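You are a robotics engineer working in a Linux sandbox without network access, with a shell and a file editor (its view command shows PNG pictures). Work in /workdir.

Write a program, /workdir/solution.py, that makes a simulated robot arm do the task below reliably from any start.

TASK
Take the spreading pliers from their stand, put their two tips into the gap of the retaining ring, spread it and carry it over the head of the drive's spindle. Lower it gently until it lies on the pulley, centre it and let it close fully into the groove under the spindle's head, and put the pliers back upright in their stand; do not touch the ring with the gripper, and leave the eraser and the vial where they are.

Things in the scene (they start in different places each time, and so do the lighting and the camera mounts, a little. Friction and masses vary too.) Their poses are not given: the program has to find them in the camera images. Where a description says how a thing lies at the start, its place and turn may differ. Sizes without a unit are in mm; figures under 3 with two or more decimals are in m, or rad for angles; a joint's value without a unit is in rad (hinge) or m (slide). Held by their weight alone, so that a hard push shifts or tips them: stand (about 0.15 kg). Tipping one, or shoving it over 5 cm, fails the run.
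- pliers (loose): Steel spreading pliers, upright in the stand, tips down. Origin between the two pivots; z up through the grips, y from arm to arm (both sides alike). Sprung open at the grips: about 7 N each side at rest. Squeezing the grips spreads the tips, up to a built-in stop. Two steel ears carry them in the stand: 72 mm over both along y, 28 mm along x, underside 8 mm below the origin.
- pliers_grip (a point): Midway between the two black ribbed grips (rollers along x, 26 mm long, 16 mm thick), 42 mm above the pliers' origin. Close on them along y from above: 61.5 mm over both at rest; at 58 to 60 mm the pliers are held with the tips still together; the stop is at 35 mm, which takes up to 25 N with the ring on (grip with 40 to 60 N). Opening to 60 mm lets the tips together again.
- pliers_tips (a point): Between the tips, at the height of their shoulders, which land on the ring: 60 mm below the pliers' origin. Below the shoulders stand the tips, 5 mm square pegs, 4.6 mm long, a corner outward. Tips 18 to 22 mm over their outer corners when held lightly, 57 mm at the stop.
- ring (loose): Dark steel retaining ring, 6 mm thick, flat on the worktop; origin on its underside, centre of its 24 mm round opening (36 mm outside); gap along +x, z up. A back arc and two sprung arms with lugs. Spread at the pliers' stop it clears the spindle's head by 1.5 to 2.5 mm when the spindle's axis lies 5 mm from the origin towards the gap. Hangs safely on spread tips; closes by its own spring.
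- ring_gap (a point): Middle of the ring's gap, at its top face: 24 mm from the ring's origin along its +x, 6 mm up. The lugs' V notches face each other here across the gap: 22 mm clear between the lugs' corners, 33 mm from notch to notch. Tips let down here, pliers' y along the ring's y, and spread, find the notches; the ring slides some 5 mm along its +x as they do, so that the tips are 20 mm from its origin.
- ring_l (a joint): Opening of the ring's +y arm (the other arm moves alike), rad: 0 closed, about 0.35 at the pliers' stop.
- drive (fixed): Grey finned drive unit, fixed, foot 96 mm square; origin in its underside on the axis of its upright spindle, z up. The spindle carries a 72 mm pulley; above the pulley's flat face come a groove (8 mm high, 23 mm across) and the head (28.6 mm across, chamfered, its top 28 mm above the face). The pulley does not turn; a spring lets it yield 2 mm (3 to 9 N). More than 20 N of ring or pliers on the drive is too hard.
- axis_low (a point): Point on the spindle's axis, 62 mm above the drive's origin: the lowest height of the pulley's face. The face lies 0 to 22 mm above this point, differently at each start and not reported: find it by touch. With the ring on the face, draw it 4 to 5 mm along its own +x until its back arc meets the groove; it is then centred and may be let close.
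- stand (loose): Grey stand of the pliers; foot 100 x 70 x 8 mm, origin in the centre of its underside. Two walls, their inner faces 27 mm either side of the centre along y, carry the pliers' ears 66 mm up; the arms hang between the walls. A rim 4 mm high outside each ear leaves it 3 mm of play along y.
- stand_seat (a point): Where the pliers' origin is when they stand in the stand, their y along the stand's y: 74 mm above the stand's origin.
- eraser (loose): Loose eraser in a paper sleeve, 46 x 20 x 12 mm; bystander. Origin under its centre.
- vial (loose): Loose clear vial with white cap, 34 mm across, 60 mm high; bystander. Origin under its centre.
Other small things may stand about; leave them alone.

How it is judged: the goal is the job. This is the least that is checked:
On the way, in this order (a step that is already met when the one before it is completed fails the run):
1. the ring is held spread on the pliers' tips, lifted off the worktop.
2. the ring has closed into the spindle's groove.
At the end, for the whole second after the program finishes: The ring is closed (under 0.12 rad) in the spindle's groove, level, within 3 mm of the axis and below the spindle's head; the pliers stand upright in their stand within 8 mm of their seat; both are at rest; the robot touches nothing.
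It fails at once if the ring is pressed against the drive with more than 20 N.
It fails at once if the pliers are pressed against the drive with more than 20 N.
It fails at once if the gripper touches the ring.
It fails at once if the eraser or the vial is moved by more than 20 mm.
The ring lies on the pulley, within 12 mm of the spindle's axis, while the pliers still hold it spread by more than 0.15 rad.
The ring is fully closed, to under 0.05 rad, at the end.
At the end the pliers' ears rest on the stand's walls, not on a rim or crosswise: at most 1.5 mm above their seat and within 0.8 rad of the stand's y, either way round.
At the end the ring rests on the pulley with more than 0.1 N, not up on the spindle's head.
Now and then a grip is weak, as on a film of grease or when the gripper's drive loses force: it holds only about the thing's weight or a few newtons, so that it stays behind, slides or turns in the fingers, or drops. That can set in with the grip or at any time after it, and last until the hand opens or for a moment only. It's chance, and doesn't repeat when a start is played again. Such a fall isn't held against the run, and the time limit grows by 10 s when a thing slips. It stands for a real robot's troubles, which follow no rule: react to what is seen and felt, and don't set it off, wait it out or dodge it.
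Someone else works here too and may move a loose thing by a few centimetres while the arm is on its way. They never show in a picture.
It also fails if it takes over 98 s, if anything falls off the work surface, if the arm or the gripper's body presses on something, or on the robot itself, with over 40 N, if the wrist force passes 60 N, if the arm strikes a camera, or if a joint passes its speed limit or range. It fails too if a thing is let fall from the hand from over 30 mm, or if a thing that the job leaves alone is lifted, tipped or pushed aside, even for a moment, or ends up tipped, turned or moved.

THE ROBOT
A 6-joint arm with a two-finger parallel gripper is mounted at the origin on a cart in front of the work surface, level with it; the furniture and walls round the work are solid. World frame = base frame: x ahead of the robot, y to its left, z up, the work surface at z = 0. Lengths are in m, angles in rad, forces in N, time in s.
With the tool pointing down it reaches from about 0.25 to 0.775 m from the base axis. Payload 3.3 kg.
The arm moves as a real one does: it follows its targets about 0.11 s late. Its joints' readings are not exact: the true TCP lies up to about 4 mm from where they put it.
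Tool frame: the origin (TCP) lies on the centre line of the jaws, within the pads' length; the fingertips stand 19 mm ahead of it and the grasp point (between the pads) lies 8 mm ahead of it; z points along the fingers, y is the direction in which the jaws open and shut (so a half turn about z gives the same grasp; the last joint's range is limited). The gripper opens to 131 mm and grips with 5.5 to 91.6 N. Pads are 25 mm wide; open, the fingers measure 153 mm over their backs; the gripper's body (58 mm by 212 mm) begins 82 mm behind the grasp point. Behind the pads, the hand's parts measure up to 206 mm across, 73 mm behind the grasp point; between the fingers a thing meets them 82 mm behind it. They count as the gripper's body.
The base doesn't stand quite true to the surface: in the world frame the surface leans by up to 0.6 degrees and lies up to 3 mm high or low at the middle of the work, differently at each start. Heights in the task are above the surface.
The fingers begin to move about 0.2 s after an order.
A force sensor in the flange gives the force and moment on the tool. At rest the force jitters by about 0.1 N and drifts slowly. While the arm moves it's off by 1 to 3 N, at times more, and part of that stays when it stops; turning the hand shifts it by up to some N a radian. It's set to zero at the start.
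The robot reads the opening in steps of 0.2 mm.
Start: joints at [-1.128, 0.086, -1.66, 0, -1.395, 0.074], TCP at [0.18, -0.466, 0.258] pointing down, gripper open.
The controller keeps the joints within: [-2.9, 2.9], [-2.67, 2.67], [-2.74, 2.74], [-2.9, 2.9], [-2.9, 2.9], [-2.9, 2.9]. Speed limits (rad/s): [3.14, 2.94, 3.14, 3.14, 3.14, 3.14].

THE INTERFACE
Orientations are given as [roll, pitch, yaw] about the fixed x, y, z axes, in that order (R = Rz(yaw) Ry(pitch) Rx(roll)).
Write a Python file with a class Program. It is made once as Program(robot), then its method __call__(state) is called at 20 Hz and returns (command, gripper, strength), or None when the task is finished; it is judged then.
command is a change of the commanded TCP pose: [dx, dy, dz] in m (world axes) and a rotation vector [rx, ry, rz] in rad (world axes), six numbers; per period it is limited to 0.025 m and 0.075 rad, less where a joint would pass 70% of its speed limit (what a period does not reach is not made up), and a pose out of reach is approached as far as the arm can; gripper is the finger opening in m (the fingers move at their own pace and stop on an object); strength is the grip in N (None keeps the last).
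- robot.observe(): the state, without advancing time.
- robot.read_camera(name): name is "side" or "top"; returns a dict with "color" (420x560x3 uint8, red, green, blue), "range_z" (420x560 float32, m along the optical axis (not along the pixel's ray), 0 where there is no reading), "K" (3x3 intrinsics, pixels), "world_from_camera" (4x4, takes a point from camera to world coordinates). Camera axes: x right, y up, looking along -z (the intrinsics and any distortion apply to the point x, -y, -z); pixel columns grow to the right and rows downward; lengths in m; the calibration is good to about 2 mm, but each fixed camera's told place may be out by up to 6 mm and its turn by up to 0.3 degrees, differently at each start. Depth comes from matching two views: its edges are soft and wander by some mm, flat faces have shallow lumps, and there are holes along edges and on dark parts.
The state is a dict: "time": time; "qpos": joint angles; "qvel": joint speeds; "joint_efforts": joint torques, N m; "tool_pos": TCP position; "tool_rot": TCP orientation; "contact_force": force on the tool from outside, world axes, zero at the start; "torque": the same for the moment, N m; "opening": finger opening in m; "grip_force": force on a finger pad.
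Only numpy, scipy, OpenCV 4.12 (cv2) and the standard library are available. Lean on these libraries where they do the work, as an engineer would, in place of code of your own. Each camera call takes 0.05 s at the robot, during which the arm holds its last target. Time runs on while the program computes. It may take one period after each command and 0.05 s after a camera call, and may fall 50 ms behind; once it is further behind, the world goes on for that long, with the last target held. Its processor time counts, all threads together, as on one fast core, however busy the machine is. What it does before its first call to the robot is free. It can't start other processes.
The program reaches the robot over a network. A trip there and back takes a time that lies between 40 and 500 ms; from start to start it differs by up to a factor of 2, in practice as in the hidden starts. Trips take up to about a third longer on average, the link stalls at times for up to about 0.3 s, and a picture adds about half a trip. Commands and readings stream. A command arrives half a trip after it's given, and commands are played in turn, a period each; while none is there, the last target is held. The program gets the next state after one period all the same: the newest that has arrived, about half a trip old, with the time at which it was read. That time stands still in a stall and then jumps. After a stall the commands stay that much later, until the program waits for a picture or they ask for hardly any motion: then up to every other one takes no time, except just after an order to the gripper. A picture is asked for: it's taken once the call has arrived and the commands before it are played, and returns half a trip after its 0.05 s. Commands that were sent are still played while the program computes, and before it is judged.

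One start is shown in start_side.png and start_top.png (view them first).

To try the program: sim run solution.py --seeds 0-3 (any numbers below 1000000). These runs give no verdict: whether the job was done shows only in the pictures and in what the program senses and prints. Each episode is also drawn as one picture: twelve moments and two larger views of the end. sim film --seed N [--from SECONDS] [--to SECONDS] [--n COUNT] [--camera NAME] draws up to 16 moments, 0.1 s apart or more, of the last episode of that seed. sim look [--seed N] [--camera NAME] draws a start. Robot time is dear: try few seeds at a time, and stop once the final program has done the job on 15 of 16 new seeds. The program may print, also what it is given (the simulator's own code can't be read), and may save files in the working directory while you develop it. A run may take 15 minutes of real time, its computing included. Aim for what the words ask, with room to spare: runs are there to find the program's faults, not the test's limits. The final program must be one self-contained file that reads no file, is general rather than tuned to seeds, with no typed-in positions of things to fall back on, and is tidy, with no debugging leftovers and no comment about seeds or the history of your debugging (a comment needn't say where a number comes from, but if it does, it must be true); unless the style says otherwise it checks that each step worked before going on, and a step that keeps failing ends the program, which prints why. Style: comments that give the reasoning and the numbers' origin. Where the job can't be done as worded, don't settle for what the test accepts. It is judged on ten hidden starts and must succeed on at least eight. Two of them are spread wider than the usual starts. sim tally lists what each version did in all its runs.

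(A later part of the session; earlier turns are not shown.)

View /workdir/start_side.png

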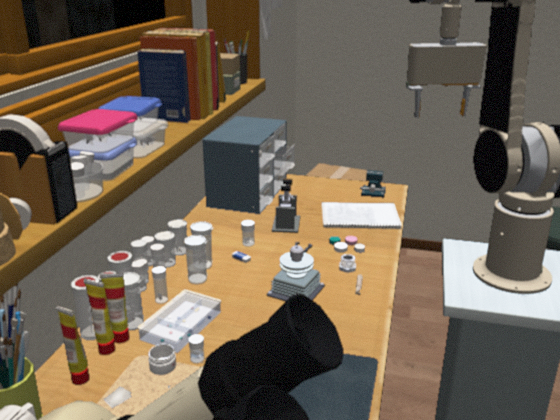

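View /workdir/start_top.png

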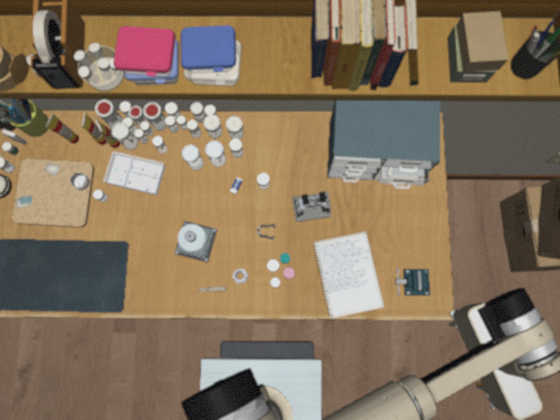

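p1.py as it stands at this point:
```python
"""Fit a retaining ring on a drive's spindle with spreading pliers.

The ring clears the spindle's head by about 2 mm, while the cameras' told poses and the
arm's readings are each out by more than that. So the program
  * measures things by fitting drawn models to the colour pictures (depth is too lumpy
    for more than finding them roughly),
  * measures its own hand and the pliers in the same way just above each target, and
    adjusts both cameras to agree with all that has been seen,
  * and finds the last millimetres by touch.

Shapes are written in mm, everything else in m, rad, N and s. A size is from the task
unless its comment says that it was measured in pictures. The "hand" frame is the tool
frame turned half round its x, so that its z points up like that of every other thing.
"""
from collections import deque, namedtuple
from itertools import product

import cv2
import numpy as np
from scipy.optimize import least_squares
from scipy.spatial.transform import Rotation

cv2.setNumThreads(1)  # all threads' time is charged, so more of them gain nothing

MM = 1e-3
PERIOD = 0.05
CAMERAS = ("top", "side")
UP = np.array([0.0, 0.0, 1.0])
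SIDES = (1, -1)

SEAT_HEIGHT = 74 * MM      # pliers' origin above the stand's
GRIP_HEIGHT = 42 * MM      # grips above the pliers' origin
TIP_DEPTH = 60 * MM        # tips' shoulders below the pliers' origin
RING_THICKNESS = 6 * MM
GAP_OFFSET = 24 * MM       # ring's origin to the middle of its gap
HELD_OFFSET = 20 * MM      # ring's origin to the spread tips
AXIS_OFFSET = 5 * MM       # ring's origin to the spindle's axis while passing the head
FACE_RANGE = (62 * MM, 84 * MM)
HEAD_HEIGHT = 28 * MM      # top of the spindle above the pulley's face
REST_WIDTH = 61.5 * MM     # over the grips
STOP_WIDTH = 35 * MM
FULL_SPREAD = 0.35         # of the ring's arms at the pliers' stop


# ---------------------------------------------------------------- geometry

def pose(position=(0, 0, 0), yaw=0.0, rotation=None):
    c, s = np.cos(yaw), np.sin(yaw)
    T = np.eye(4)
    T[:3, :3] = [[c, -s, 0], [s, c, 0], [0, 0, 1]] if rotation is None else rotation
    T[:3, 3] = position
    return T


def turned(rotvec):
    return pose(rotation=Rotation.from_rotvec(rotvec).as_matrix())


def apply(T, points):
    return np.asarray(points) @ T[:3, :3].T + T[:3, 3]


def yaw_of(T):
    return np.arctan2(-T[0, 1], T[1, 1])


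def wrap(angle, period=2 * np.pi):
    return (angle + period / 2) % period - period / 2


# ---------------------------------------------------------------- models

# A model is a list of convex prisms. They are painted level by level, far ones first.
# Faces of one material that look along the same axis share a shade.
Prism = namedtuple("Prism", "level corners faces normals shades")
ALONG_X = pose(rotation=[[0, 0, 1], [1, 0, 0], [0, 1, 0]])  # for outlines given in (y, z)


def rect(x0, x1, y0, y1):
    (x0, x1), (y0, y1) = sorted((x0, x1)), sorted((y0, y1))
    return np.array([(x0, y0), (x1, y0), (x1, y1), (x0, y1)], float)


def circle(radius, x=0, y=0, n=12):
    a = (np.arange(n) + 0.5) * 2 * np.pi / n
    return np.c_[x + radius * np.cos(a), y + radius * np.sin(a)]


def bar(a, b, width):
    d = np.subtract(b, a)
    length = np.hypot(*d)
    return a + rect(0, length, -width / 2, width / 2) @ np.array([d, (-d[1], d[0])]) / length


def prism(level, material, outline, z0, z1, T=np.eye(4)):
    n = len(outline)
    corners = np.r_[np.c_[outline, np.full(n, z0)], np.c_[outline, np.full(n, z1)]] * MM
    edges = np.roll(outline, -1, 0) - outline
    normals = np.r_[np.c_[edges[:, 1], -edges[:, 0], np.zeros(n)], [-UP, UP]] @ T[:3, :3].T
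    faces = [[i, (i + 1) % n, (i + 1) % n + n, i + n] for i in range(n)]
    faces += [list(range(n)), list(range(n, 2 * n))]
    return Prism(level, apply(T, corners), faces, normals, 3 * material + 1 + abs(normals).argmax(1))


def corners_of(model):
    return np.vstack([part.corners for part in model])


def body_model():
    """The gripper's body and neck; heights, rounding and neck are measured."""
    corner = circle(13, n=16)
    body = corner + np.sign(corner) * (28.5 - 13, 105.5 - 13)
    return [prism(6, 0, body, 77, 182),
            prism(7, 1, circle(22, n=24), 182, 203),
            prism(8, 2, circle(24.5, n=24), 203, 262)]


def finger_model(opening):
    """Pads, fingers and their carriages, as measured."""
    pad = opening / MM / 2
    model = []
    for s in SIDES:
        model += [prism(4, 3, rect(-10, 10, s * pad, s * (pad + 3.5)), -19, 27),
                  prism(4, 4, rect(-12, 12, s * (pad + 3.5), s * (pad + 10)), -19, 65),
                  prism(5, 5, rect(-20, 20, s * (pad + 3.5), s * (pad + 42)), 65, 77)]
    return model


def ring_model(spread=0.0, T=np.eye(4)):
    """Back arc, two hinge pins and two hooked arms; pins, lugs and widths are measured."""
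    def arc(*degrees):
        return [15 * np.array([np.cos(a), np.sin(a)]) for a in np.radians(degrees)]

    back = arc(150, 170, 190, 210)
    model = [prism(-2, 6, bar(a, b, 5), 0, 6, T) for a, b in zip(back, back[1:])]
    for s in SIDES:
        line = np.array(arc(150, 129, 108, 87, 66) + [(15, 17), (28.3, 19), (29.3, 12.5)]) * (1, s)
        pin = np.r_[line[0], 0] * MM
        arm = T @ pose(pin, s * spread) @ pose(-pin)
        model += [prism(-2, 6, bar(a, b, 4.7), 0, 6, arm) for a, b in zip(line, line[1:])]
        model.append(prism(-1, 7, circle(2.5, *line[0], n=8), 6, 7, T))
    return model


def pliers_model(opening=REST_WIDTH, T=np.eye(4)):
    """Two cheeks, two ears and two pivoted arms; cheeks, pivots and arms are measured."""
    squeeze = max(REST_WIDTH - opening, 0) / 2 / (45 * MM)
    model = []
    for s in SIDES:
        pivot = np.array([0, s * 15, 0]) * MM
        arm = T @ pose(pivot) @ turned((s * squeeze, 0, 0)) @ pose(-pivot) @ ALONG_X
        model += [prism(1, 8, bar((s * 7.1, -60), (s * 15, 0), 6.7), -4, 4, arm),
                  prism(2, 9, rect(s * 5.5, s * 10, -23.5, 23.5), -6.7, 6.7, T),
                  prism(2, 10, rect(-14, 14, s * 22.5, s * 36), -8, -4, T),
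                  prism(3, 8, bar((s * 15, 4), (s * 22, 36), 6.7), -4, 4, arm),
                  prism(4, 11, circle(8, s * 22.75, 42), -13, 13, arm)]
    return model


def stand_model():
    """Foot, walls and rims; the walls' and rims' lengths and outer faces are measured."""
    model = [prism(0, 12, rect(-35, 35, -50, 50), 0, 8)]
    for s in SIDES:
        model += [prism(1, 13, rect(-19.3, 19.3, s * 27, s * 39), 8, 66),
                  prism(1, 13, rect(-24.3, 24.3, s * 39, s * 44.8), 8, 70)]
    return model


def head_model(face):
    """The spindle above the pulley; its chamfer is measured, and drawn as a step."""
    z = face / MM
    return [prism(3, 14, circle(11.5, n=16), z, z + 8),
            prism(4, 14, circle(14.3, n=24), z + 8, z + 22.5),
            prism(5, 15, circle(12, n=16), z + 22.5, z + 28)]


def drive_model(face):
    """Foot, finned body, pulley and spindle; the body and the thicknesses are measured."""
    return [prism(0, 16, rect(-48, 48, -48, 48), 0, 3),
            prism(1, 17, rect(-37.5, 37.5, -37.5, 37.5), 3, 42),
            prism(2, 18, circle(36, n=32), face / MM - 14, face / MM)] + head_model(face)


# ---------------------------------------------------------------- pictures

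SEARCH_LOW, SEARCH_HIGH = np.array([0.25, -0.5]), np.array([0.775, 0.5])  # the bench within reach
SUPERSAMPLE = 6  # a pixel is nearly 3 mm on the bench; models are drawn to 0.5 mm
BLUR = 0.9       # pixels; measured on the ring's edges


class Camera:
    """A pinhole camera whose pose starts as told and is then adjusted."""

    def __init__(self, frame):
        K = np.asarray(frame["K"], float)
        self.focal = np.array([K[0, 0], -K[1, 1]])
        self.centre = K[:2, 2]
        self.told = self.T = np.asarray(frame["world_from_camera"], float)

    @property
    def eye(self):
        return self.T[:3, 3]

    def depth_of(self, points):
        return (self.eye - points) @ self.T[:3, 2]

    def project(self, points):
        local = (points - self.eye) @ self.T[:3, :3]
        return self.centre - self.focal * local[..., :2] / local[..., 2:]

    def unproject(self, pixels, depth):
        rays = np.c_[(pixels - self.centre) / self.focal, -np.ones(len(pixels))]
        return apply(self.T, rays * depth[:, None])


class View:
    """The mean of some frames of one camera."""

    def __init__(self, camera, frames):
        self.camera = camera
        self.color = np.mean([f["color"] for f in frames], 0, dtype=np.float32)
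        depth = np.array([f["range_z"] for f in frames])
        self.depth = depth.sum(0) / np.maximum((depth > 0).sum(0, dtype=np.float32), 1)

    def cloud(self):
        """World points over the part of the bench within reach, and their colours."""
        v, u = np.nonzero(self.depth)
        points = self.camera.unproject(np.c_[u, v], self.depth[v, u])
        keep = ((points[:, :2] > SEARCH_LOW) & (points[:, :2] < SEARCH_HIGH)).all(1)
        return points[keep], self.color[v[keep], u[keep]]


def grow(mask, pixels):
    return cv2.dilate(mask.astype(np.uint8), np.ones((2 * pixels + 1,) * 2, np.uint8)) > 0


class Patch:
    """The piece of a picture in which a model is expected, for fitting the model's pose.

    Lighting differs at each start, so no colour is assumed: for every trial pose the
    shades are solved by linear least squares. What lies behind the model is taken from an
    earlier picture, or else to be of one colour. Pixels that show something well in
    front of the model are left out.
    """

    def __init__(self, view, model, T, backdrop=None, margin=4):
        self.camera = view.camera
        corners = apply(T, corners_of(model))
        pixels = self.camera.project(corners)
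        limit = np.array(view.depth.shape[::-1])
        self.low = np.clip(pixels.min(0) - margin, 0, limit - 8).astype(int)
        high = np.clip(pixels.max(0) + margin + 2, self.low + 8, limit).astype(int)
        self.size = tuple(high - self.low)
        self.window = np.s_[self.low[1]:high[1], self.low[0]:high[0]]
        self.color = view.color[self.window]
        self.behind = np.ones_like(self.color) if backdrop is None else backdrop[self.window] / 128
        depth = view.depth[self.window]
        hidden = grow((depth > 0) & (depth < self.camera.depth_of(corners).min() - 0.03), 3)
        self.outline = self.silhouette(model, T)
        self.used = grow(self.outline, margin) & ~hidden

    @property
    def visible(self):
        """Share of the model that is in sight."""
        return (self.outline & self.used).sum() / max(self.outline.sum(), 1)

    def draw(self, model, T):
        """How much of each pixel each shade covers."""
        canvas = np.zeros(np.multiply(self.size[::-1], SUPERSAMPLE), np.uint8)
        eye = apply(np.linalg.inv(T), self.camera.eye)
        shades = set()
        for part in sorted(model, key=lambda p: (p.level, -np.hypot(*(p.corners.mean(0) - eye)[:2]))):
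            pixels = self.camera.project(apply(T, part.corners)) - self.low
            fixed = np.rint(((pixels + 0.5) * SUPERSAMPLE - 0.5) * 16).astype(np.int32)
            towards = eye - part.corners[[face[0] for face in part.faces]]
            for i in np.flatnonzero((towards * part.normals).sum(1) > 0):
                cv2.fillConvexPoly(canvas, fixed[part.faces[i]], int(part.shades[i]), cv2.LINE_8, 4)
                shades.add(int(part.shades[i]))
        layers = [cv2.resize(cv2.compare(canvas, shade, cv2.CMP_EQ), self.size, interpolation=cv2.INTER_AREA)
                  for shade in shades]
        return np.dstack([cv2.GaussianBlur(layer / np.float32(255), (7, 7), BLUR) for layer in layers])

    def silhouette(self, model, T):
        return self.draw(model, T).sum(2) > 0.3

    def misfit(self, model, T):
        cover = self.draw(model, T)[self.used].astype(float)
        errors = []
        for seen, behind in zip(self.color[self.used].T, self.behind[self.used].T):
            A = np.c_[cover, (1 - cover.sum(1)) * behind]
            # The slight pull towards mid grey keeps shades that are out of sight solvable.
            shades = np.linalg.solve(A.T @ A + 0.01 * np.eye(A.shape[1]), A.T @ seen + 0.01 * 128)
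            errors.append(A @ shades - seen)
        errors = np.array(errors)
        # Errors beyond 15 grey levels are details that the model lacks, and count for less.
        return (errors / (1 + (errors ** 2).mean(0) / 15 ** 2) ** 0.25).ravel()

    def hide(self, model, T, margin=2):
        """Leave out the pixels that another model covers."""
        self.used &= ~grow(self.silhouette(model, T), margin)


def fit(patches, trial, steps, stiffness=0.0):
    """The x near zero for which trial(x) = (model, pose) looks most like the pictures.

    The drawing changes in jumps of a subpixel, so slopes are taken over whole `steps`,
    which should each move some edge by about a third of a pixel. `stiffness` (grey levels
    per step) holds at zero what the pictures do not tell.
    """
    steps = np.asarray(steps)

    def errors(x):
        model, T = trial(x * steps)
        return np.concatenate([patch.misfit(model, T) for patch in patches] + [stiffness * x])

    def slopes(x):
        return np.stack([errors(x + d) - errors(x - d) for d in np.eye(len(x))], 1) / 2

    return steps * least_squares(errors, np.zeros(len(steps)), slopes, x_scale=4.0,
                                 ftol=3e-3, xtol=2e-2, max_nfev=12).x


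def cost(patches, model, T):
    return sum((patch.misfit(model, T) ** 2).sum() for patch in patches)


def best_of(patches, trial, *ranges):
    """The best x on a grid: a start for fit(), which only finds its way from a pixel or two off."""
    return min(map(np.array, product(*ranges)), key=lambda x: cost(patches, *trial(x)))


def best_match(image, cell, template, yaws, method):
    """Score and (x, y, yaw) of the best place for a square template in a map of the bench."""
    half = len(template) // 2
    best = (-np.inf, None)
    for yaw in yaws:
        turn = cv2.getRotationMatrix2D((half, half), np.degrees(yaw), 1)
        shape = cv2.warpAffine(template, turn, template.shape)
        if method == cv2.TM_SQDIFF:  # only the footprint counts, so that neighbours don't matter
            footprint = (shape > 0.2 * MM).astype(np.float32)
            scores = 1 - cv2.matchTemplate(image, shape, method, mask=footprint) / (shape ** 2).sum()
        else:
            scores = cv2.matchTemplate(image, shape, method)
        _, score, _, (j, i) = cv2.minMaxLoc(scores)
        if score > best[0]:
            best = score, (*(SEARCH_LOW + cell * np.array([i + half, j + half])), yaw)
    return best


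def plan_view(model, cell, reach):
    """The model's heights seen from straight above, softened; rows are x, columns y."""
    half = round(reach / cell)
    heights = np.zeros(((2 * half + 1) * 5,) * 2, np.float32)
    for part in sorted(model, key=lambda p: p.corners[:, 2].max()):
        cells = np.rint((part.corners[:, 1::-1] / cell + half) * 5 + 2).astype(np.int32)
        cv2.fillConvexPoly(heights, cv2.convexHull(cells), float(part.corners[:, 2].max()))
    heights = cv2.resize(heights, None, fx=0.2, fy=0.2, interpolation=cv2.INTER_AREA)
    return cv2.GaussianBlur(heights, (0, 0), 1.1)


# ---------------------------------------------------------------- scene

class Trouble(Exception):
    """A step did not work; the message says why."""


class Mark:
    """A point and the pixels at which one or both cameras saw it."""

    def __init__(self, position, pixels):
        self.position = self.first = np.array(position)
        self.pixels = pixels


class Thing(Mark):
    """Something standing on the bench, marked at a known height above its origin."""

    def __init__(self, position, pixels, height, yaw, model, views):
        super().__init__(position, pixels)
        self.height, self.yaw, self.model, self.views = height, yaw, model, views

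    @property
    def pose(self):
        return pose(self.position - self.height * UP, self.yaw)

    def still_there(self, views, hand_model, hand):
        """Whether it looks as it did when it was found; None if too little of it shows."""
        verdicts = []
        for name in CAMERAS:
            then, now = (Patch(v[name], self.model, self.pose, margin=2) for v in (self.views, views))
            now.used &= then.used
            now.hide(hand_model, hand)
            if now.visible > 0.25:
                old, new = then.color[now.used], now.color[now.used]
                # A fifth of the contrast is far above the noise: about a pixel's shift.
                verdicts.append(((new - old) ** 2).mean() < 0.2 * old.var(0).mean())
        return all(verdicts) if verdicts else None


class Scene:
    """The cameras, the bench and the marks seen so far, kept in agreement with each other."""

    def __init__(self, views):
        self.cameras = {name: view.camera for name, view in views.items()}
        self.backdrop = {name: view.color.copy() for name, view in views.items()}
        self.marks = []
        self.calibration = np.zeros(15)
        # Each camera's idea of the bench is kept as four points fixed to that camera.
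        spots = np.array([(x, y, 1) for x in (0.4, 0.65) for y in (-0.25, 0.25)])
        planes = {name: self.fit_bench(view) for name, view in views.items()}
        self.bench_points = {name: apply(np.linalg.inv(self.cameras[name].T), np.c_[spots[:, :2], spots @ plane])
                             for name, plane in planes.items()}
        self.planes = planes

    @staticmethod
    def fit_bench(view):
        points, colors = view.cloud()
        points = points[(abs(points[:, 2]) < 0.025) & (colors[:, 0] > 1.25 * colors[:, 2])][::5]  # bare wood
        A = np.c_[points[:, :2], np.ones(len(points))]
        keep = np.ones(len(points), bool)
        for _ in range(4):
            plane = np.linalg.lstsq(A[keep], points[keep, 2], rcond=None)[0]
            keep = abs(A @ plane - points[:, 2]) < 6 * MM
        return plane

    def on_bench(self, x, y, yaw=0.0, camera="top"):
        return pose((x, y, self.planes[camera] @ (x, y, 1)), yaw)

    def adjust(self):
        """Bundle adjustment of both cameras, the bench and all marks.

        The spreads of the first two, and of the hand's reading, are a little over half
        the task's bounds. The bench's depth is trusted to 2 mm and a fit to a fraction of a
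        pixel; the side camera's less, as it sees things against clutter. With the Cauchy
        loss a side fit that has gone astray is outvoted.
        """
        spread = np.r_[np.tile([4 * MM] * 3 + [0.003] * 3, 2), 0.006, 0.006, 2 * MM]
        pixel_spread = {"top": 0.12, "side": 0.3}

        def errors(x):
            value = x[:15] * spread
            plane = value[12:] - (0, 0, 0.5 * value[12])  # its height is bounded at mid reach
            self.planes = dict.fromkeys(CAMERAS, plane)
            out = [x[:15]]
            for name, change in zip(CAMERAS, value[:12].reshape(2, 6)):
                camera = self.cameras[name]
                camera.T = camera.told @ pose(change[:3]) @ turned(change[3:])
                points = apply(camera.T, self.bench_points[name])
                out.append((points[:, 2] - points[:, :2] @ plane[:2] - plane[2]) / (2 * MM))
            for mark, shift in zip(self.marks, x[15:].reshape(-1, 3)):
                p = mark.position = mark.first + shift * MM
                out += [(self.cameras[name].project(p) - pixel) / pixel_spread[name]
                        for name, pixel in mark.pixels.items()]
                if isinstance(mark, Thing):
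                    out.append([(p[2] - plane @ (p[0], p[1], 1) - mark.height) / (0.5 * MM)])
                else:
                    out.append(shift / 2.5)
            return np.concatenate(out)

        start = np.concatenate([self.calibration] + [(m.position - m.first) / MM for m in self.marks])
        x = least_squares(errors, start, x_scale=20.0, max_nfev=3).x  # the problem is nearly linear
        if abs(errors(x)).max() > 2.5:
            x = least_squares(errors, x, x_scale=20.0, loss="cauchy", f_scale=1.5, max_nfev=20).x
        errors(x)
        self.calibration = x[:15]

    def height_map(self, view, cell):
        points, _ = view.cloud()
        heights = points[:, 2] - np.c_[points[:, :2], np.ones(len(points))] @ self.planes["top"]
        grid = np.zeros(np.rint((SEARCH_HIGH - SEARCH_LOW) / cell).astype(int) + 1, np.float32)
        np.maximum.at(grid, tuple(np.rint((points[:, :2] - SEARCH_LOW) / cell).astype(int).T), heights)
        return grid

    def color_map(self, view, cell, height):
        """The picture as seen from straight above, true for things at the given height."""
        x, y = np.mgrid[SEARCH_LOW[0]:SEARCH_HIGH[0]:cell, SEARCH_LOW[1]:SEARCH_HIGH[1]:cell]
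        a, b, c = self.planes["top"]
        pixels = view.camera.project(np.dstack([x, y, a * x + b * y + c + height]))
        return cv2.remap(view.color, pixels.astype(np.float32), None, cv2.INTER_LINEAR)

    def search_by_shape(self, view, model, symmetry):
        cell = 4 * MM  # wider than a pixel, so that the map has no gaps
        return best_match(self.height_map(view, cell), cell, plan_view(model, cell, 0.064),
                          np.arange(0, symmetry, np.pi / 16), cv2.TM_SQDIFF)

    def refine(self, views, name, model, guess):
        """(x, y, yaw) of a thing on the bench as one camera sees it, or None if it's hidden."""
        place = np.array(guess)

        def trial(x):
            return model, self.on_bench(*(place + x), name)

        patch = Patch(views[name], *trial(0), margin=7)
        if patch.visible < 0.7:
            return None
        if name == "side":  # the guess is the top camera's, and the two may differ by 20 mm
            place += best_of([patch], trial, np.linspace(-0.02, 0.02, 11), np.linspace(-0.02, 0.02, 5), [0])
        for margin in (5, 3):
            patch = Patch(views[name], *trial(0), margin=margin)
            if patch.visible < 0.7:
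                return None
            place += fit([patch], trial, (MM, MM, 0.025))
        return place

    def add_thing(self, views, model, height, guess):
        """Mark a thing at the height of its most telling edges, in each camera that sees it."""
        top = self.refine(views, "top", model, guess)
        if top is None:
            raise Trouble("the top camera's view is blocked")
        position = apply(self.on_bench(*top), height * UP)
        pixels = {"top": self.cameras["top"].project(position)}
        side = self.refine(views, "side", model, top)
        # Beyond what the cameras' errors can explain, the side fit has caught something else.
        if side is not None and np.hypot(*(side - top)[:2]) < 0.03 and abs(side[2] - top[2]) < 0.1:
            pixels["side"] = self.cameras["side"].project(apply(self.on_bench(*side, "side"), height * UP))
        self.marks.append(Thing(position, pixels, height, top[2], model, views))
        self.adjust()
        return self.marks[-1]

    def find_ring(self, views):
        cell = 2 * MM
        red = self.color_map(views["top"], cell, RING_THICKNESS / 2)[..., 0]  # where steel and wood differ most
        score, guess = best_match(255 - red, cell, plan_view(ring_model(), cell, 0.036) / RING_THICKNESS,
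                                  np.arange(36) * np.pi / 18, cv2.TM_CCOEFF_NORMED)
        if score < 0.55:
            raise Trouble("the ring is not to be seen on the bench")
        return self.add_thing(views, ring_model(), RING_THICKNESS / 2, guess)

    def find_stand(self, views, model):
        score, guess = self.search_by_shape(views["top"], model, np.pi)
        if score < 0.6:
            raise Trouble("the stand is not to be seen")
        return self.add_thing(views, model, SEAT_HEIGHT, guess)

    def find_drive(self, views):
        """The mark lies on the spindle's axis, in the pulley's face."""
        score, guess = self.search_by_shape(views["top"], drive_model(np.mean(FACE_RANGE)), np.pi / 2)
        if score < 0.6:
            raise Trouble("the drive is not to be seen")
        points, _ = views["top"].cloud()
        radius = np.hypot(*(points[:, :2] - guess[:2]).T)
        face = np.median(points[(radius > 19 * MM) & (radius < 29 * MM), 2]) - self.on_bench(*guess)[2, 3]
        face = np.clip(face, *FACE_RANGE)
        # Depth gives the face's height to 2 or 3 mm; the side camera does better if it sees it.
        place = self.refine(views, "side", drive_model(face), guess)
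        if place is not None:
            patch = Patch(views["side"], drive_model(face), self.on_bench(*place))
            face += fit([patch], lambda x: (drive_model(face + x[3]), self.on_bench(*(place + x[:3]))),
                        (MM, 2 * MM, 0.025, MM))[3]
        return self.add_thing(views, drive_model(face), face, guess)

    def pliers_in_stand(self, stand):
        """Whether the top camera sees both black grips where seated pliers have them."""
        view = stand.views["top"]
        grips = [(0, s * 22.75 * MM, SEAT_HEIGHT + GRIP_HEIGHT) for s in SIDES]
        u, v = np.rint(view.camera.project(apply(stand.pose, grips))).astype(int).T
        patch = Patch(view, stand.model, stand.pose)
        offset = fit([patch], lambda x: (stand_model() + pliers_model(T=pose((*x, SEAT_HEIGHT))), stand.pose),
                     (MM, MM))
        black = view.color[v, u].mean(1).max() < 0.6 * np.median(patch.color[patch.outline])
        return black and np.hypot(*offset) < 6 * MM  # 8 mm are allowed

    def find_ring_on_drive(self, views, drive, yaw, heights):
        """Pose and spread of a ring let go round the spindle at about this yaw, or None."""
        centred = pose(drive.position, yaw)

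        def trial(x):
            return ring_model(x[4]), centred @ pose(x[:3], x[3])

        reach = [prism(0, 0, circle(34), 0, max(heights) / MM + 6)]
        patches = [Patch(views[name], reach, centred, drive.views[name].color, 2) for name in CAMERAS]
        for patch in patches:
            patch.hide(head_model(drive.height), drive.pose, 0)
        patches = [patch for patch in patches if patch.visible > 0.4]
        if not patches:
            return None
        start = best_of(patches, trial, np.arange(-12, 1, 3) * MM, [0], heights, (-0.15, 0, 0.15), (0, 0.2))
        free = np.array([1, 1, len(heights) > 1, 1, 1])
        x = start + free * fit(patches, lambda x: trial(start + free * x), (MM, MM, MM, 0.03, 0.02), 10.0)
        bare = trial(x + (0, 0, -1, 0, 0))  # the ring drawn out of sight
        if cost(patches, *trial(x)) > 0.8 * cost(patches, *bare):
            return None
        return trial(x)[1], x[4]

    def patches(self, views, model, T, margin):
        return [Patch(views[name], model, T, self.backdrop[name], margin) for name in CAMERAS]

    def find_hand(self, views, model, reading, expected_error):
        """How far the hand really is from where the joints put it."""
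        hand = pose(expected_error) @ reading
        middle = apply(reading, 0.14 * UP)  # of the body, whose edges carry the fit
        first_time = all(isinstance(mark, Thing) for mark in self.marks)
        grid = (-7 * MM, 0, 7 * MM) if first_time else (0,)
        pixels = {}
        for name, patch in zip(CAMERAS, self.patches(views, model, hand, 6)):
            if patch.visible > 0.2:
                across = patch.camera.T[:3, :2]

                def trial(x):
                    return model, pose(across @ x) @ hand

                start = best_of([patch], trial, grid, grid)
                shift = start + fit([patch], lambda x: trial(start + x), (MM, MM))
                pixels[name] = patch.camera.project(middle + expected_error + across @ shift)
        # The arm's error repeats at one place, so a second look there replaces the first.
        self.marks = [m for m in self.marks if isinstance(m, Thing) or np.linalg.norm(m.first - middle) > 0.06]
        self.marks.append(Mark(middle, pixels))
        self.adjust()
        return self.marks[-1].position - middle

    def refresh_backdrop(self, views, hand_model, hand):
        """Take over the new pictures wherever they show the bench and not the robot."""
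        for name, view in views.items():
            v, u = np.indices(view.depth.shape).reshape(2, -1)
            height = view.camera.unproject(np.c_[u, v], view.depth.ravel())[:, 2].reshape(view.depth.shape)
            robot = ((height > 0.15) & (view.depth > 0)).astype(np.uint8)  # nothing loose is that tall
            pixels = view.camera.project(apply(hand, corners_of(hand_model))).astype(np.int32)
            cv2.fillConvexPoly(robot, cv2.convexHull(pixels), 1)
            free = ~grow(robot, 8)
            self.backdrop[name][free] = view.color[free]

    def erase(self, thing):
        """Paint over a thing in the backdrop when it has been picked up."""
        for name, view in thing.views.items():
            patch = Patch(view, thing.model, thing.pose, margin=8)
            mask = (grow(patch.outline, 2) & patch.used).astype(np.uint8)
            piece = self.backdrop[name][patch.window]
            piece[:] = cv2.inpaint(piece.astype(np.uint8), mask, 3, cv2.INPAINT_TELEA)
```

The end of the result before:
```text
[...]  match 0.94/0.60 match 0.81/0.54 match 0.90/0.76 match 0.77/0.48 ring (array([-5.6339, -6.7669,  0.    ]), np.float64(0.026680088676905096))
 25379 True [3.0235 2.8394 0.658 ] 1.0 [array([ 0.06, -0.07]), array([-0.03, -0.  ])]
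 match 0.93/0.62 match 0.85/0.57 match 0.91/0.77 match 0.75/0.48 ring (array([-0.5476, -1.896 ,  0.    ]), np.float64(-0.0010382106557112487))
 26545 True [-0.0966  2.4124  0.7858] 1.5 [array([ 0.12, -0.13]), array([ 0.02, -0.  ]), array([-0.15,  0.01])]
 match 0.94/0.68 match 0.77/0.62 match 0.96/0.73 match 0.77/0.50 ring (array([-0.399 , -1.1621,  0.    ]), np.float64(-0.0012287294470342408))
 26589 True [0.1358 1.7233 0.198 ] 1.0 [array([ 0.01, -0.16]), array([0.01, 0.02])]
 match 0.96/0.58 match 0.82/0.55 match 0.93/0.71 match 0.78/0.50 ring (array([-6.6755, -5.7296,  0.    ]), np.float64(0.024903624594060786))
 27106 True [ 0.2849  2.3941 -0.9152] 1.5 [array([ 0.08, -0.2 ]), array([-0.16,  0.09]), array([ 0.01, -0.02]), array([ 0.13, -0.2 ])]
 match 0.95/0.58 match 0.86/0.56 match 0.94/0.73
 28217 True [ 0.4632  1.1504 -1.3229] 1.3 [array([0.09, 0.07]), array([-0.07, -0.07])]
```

```bash
cd /workdir; python3 - <<'E'
def rep(a,b):
    global s
    assert a in s,a
    s=s.replace(a,b)
s=open('p1.py').read()
rep('''        if score < 0.55:
            raise Trouble("the ring is not to be seen on the bench")
''','''        if score < 0.76:  # measured: the ring scores over 0.9, the best of the clutter under 0.7
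            return None
''')
rep('''    def find_ring(self, views):
''','''    def find_ring(self, views):
        """The ring, or None if it isn't on the bench. It is too thin to show in the depth."""
''')
rep('''        if score < 0.6:
            raise Trouble("the stand''','''        if score < 0.64:  # measured: the stand scores 0.75 or more, the clutter up to 0.62
            raise Trouble("the stand''')
rep('''        if score < 0.6:
            raise Trouble("the drive''','''        if score < 0.8:  # measured: the drive scores 0.9 or more, the clutter up to 0.77
            raise Trouble("the drive''')
open('p1.py','w').write(s)
E
rm -r data/run*; cat p1.py p2.py dev.py > try.py; sim run try.py --seeds 9-14
```

```text
seed 9: ran (64.88 s, 10.47 s of it while the program computed)
  peaks (forces smoothed over 0.04 s; joint_speed as a share of its limit): {'wrist_N': 16.24, 'joint_speed': 0.5}; upsets: ['ring was moved 22 mm at 6.9 s']
  printed:
    /workdir/data/run25379
       match 0.94 [0.5  0.1  1.75];   match 0.81 [ 0.55 -0.04  2.95];   match 0.90 [0.48 0.21 0.2 ];  6.0 s:   sight e=[3.02 2.86 0.66] ['top', 'side'] grasp=None
      9.1 s: pliers taken
     13.1 s: DBG unexplained 0.40
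     13.1 s:   sight e=[0.43 1.28 0.67] ['top', 'side'] grasp=[-0.55  2.55 -3.89 17.41]
     13.1 s: looking for the ring again
       match 0.94 [0.47 0.09 1.75]; 19.4 s: DBG unexplained 0.28
     19.4 s:   sight e=[0.61 1.35 0.97] ['top', 'side'] grasp=[-0.8   2.29 -0.76 19.86]
     23.6 s: DBG ring touch [ 0.12 -0.24  2.86]
     28.0 s: DBG spread 16.4 [-0.22 -0.45 -0.3 ]
     28.5 s: ring spread and lifted
     31.3 s: DBG unexplained 0.24
     31.3 s:   sight e=[-0.04  1.16  0.7 ] ['top', 'side'] grasp=[-0.89 -0.32 -5.26  1.99]
     31.3 s: DBG held ring [  -0.16   -0.09 -121.86   -7.98] 0.21
     40.6 s: DBG face touch (array([ 0.17, -0.15,  0.05]), array([-0.05,  0.66,  2.88]))
     45.5 s: DBG draw 6.7 [-0.52 -1.64 -0.04] [ 0.73  1.11 -0.29]
     50.5 s: DBG fitted [0.23 0.08 0.  ]
     50.5 s: ring fitted, 0.2 mm off the axis, 0.00 rad open
       match 0.81 [ 0.54 -0.05  2.95]; 54.1 s: DBG unexplained 0.21
     54.1 s:   sight e=[1.19 0.67 0.48] ['top', 'side'] grasp=[ 0.46  2.92 -5.49 15.11]
     59.0 s: DBG seat touch [ 0.02 -0.14  0.42]
     60.0 s: pliers put back
       match 0.78 [ 0.54 -0.05  0.  ]; 62.6 s: done
    peak Fz {'spread_ring': 8.3, 'lower_ring': 4.6, 'close_ring': 2.9, 'return_pliers': 17.5}
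seed 10: ran (58.05 s, 9.07 s of it while the program computed)
  peaks (forces smoothed over 0.04 s; joint_speed as a share of its limit): {'wrist_N': 16.36, 'joint_speed': 0.36}
  printed:
    /workdir/data/run27106
       match 0.96 [0.45 0.12 1.22];   match 0.82 [ 0.52 -0.14  0.2 ];   match 0.93 [0.58 0.19 1.18];  6.8 s:   sight e=[ 0.34  2.23 -0.87] ['top', 'side'] grasp=None
      9.9 s: pliers taken
     13.5 s: DBG unexplained 0.23
     13.5 s:   sight e=[-0.8   2.01 -0.76] ['top', 'side'] grasp=[0.02 2.9  1.22 4.47]
     17.7 s: DBG ring touch [ 0.16 -0.29  1.65]
     22.0 s: DBG spread 15.8 [-0.27 -0.15 -0.17]
     22.5 s: ring spread and lifted
     25.2 s: DBG unexplained 0.19
     25.2 s:   sight e=[-0.49  2.26 -0.32] ['top', 'side'] grasp=[-0.19 -0.49 16.45 -2.99]
     25.2 s: DBG held ring [  -0.63   -0.19 -117.21  -20.57] 0.13
     34.0 s: DBG face touch (array([ 0.12, -0.11,  0.3 ]), array([0.23, 0.37, 2.65]))
     38.6 s: DBG draw 6.5 [-0.93 -1.1   0.06] [ 0.91  0.93 -0.31]
     44.0 s: DBG fitted [ 0.4  -0.24  0.  ]
     44.0 s: ring fitted, 0.5 mm off the axis, 0.01 rad open
       match 0.80 [ 0.52 -0.14  0.2 ]; 47.6 s: DBG unexplained 0.32
     47.6 s:   sight e=[ 0.9   0.37 -0.5 ] ['top', 'side'] grasp=[-0.16  2.29 18.78  5.01]
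     52.4 s: DBG seat touch [ 0.03 -0.16 -0.38]
     53.4 s: pliers put back
       match 0.84 [ 0.51 -0.14  0.2 ]; 55.9 s: done
    peak Fz {'spread_ring': 8.6, 'lower_ring': 4.4, 'close_ring': 0.5, 'return_pliers': 17.9}
seed 11: stopped at 12.95 s: the arm or the gripper's body pressed on something with over 40 N (gripper body/arm wrist3 on parts_cabinet_c1) (12.95 s, 2.99 s of it while the program computed)
  peaks (forces smoothed over 0.04 s; joint_speed as a share of its limit): {'wrist_N': 41.48, 'joint_speed': 0.39}
  printed:
    /workdir/data/run24383
       match 0.92 [ 0.59 -0.1   0.  ];   match 0.78 [ 0.55 -0.2   0.2 ];   match 0.95 [0.45 0.13 1.18];  5.5 s:   sight e=[-0.17  2.64  5.44] ['top', 'side'] grasp=None
      8.6 s: pliers taken
     11.2 s: DBG unexplained 0.32
     11.2 s:   sight e=[0.27 1.42 2.16] ['top', 'side'] grasp=[ 0.03  5.34 -1.76 15.38]
seed 12: ran (60.64 s, 9.78 s of it while the program computed)
  peaks (forces smoothed over 0.04 s; joint_speed as a share of its limit): {'wrist_N': 10.46, 'joint_speed': 0.4}
  printed:
    /workdir/data/run24401
       match 0.93 [ 0.55 -0.07  3.84];   match 0.78 [ 0.64 -0.07  0.39];   match 0.95 [0.5  0.22 1.18];  7.0 s:   sight e=[-0.78  1.78  1.77] ['top', 'side'] grasp=None
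     10.2 s: pliers taken
     15.0 s: DBG unexplained 0.17
     15.0 s:   sight e=[-0.18  1.05  1.42] ['top', 'side'] grasp=[-0.41  4.02  2.95 -1.11]
     18.6 s: DBG ring touch [ 0.12 -0.28  3.82]
     22.7 s: DBG spread 15.9 [ 0.19  0.42 -0.78]
     23.2 s: ring spread and lifted
     27.9 s: DBG unexplained 0.21
     27.9 s:   sight e=[-0.77 -0.53  0.85] ['top', 'side'] grasp=[ -1.57   0.46  -7.43 -20.56]
     27.9 s: DBG held ring [  -0.82   -0.19 -110.25  -26.32] 0.18
     36.6 s: DBG face touch (array([ 0.21, -0.15,  0.94]), array([-0.01,  1.08,  2.81]))
     41.4 s: DBG draw 6.6 [-1.24 -1.38 -0.11] [ 0.86  1.11 -0.3 ]
     46.4 s: DBG fitted [0.08 0.05 0.  ]
     46.4 s: ring fitted, 0.1 mm off the axis, 0.01 rad open
       match 0.73 [ 0.64 -0.08  0.39]; 50.3 s: DBG unexplained 0.26
     50.3 s:   sight e=[-0.46  1.37  1.25] ['top', 'side'] grasp=[ -1.76   3.67 -13.89 -19.53]
     54.8 s: DBG seat touch [ 0.04 -0.24  0.65]
     55.7 s: pliers put back
       match 0.76 [ 0.64 -0.08  0.39]; 58.4 s: done
    peak Fz {'spread_ring': 6.1, 'lower_ring': 5.0, 'close_ring': 2.7, 'return_pliers': 9.9}
seed 13: stopped at 21.19 s: the arm or the gripper's body pressed on something with over 40 N (gripper body/arm wrist3 on parts_cabinet_c31) (21.19 s, 4.11 s of it while the program computed)
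  peaks (forces smoothed over 0.04 s; joint_speed as a share of its limit): {'wrist_N': 45.01, 'joint_speed': 0.46}; upsets: ['ring was moved 32 mm at 4.2 s']
  printed:
    /workdir/data/run28159
       match 0.92 [ 0.6  -0.08  4.36];   match 0.82 [ 0.57 -0.23  2.95];   match 0.94 [0.45 0.27 1.37];  5.6 s:   sight e=[0.28 2.06 2.01] ['top', 'side'] grasp=None
      8.8 s: pliers taken
     12.9 s: DBG unexplained 0.48
     12.9 s:   sight e=[-0.26  1.01  1.65] ['top', 'side'] grasp=[0.67 4.17 9.74 5.47]
     12.9 s: looking for the ring again
       match 0.93 [ 0.57 -0.11  4.36]; 19.6 s: DBG unexplained 0.32
     19.6 s:   sight e=[-0.1   0.92  1.49] ['top', 'side'] grasp=[ 0.59  4.07 11.02 12.71]
seed 14: stopped at 53.08 s: the arm or the gripper's body pressed on something with over 40 N (gripper body/arm wrist3 on parts_cabinet_c31) (53.08 s, 9.81 s of it while the program computed)
  peaks (forces smoothed over 0.04 s; joint_speed as a share of its limit): {'wrist_N': 42.89, 'joint_speed': 0.46}
  printed:
    /workdir/data/run24162
       match 0.95 [0.64 0.1  2.79];   match 0.78 [ 0.67 -0.07  2.95];   match 0.92 [0.53 0.23 0.39];  6.7 s:   sight e=[0.77 2.35 1.43] ['top', 'side'] grasp=None
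      9.9 s: pliers taken
     14.7 s: DBG unexplained 0.33
     14.7 s:   sight e=[-0.17  1.43  0.67] ['top', 'side'] grasp=[ -0.23   3.14 -10.59 -11.76]
     18.8 s: DBG ring touch [ 0.15 -0.1   2.31]
     22.9 s: DBG spread 15.6 [ 0.02 -0.13 -0.76]
     23.4 s: ring spread and lifted
     27.1 s: DBG unexplained 0.35
     27.1 s:   sight e=[-0.82  0.7   0.48] ['top', 'side'] grasp=[ -1.14  -0.71  -5.29 -14.12]
     27.1 s: DBG held ring [  -0.06   -0.27 -297.78  -17.24] 0.19
     36.5 s: DBG face touch (array([ 0.1 , -0.02,  0.78]), array([-0.34,  0.41,  2.85]))
     41.1 s: DBG draw 6.7 [-0.11 -0.43  0.01] [ 0.52  0.73 -0.43]
     46.3 s: DBG fitted [ 0.06 -0.39  0.  ]
     46.3 s: ring fitted, 0.4 mm off the axis, 0.01 rad open
       match 0.79 [ 0.67 -0.08  2.95]; 50.3 s: DBG unexplained 0.23
     50.3 s:   sight e=[1.08 1.23 1.21] ['top', 'side'] grasp=[-0.35  2.22 -3.37 -9.35]
seed 9 drawn, picture: /workdir/pics/film_25_9.png
seed 10 drawn, picture: /workdir/pics/film_25_10.png
seed 11 drawn, picture: /workdir/pics/film_25_11.png
seed 12 drawn, picture: /workdir/pics/film_25_12.png
seed 13 drawn, picture: /workdir/pics/film_25_13.png
seed 14 drawn, picture: /workdir/pics/film_25_14.png
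6 run
```

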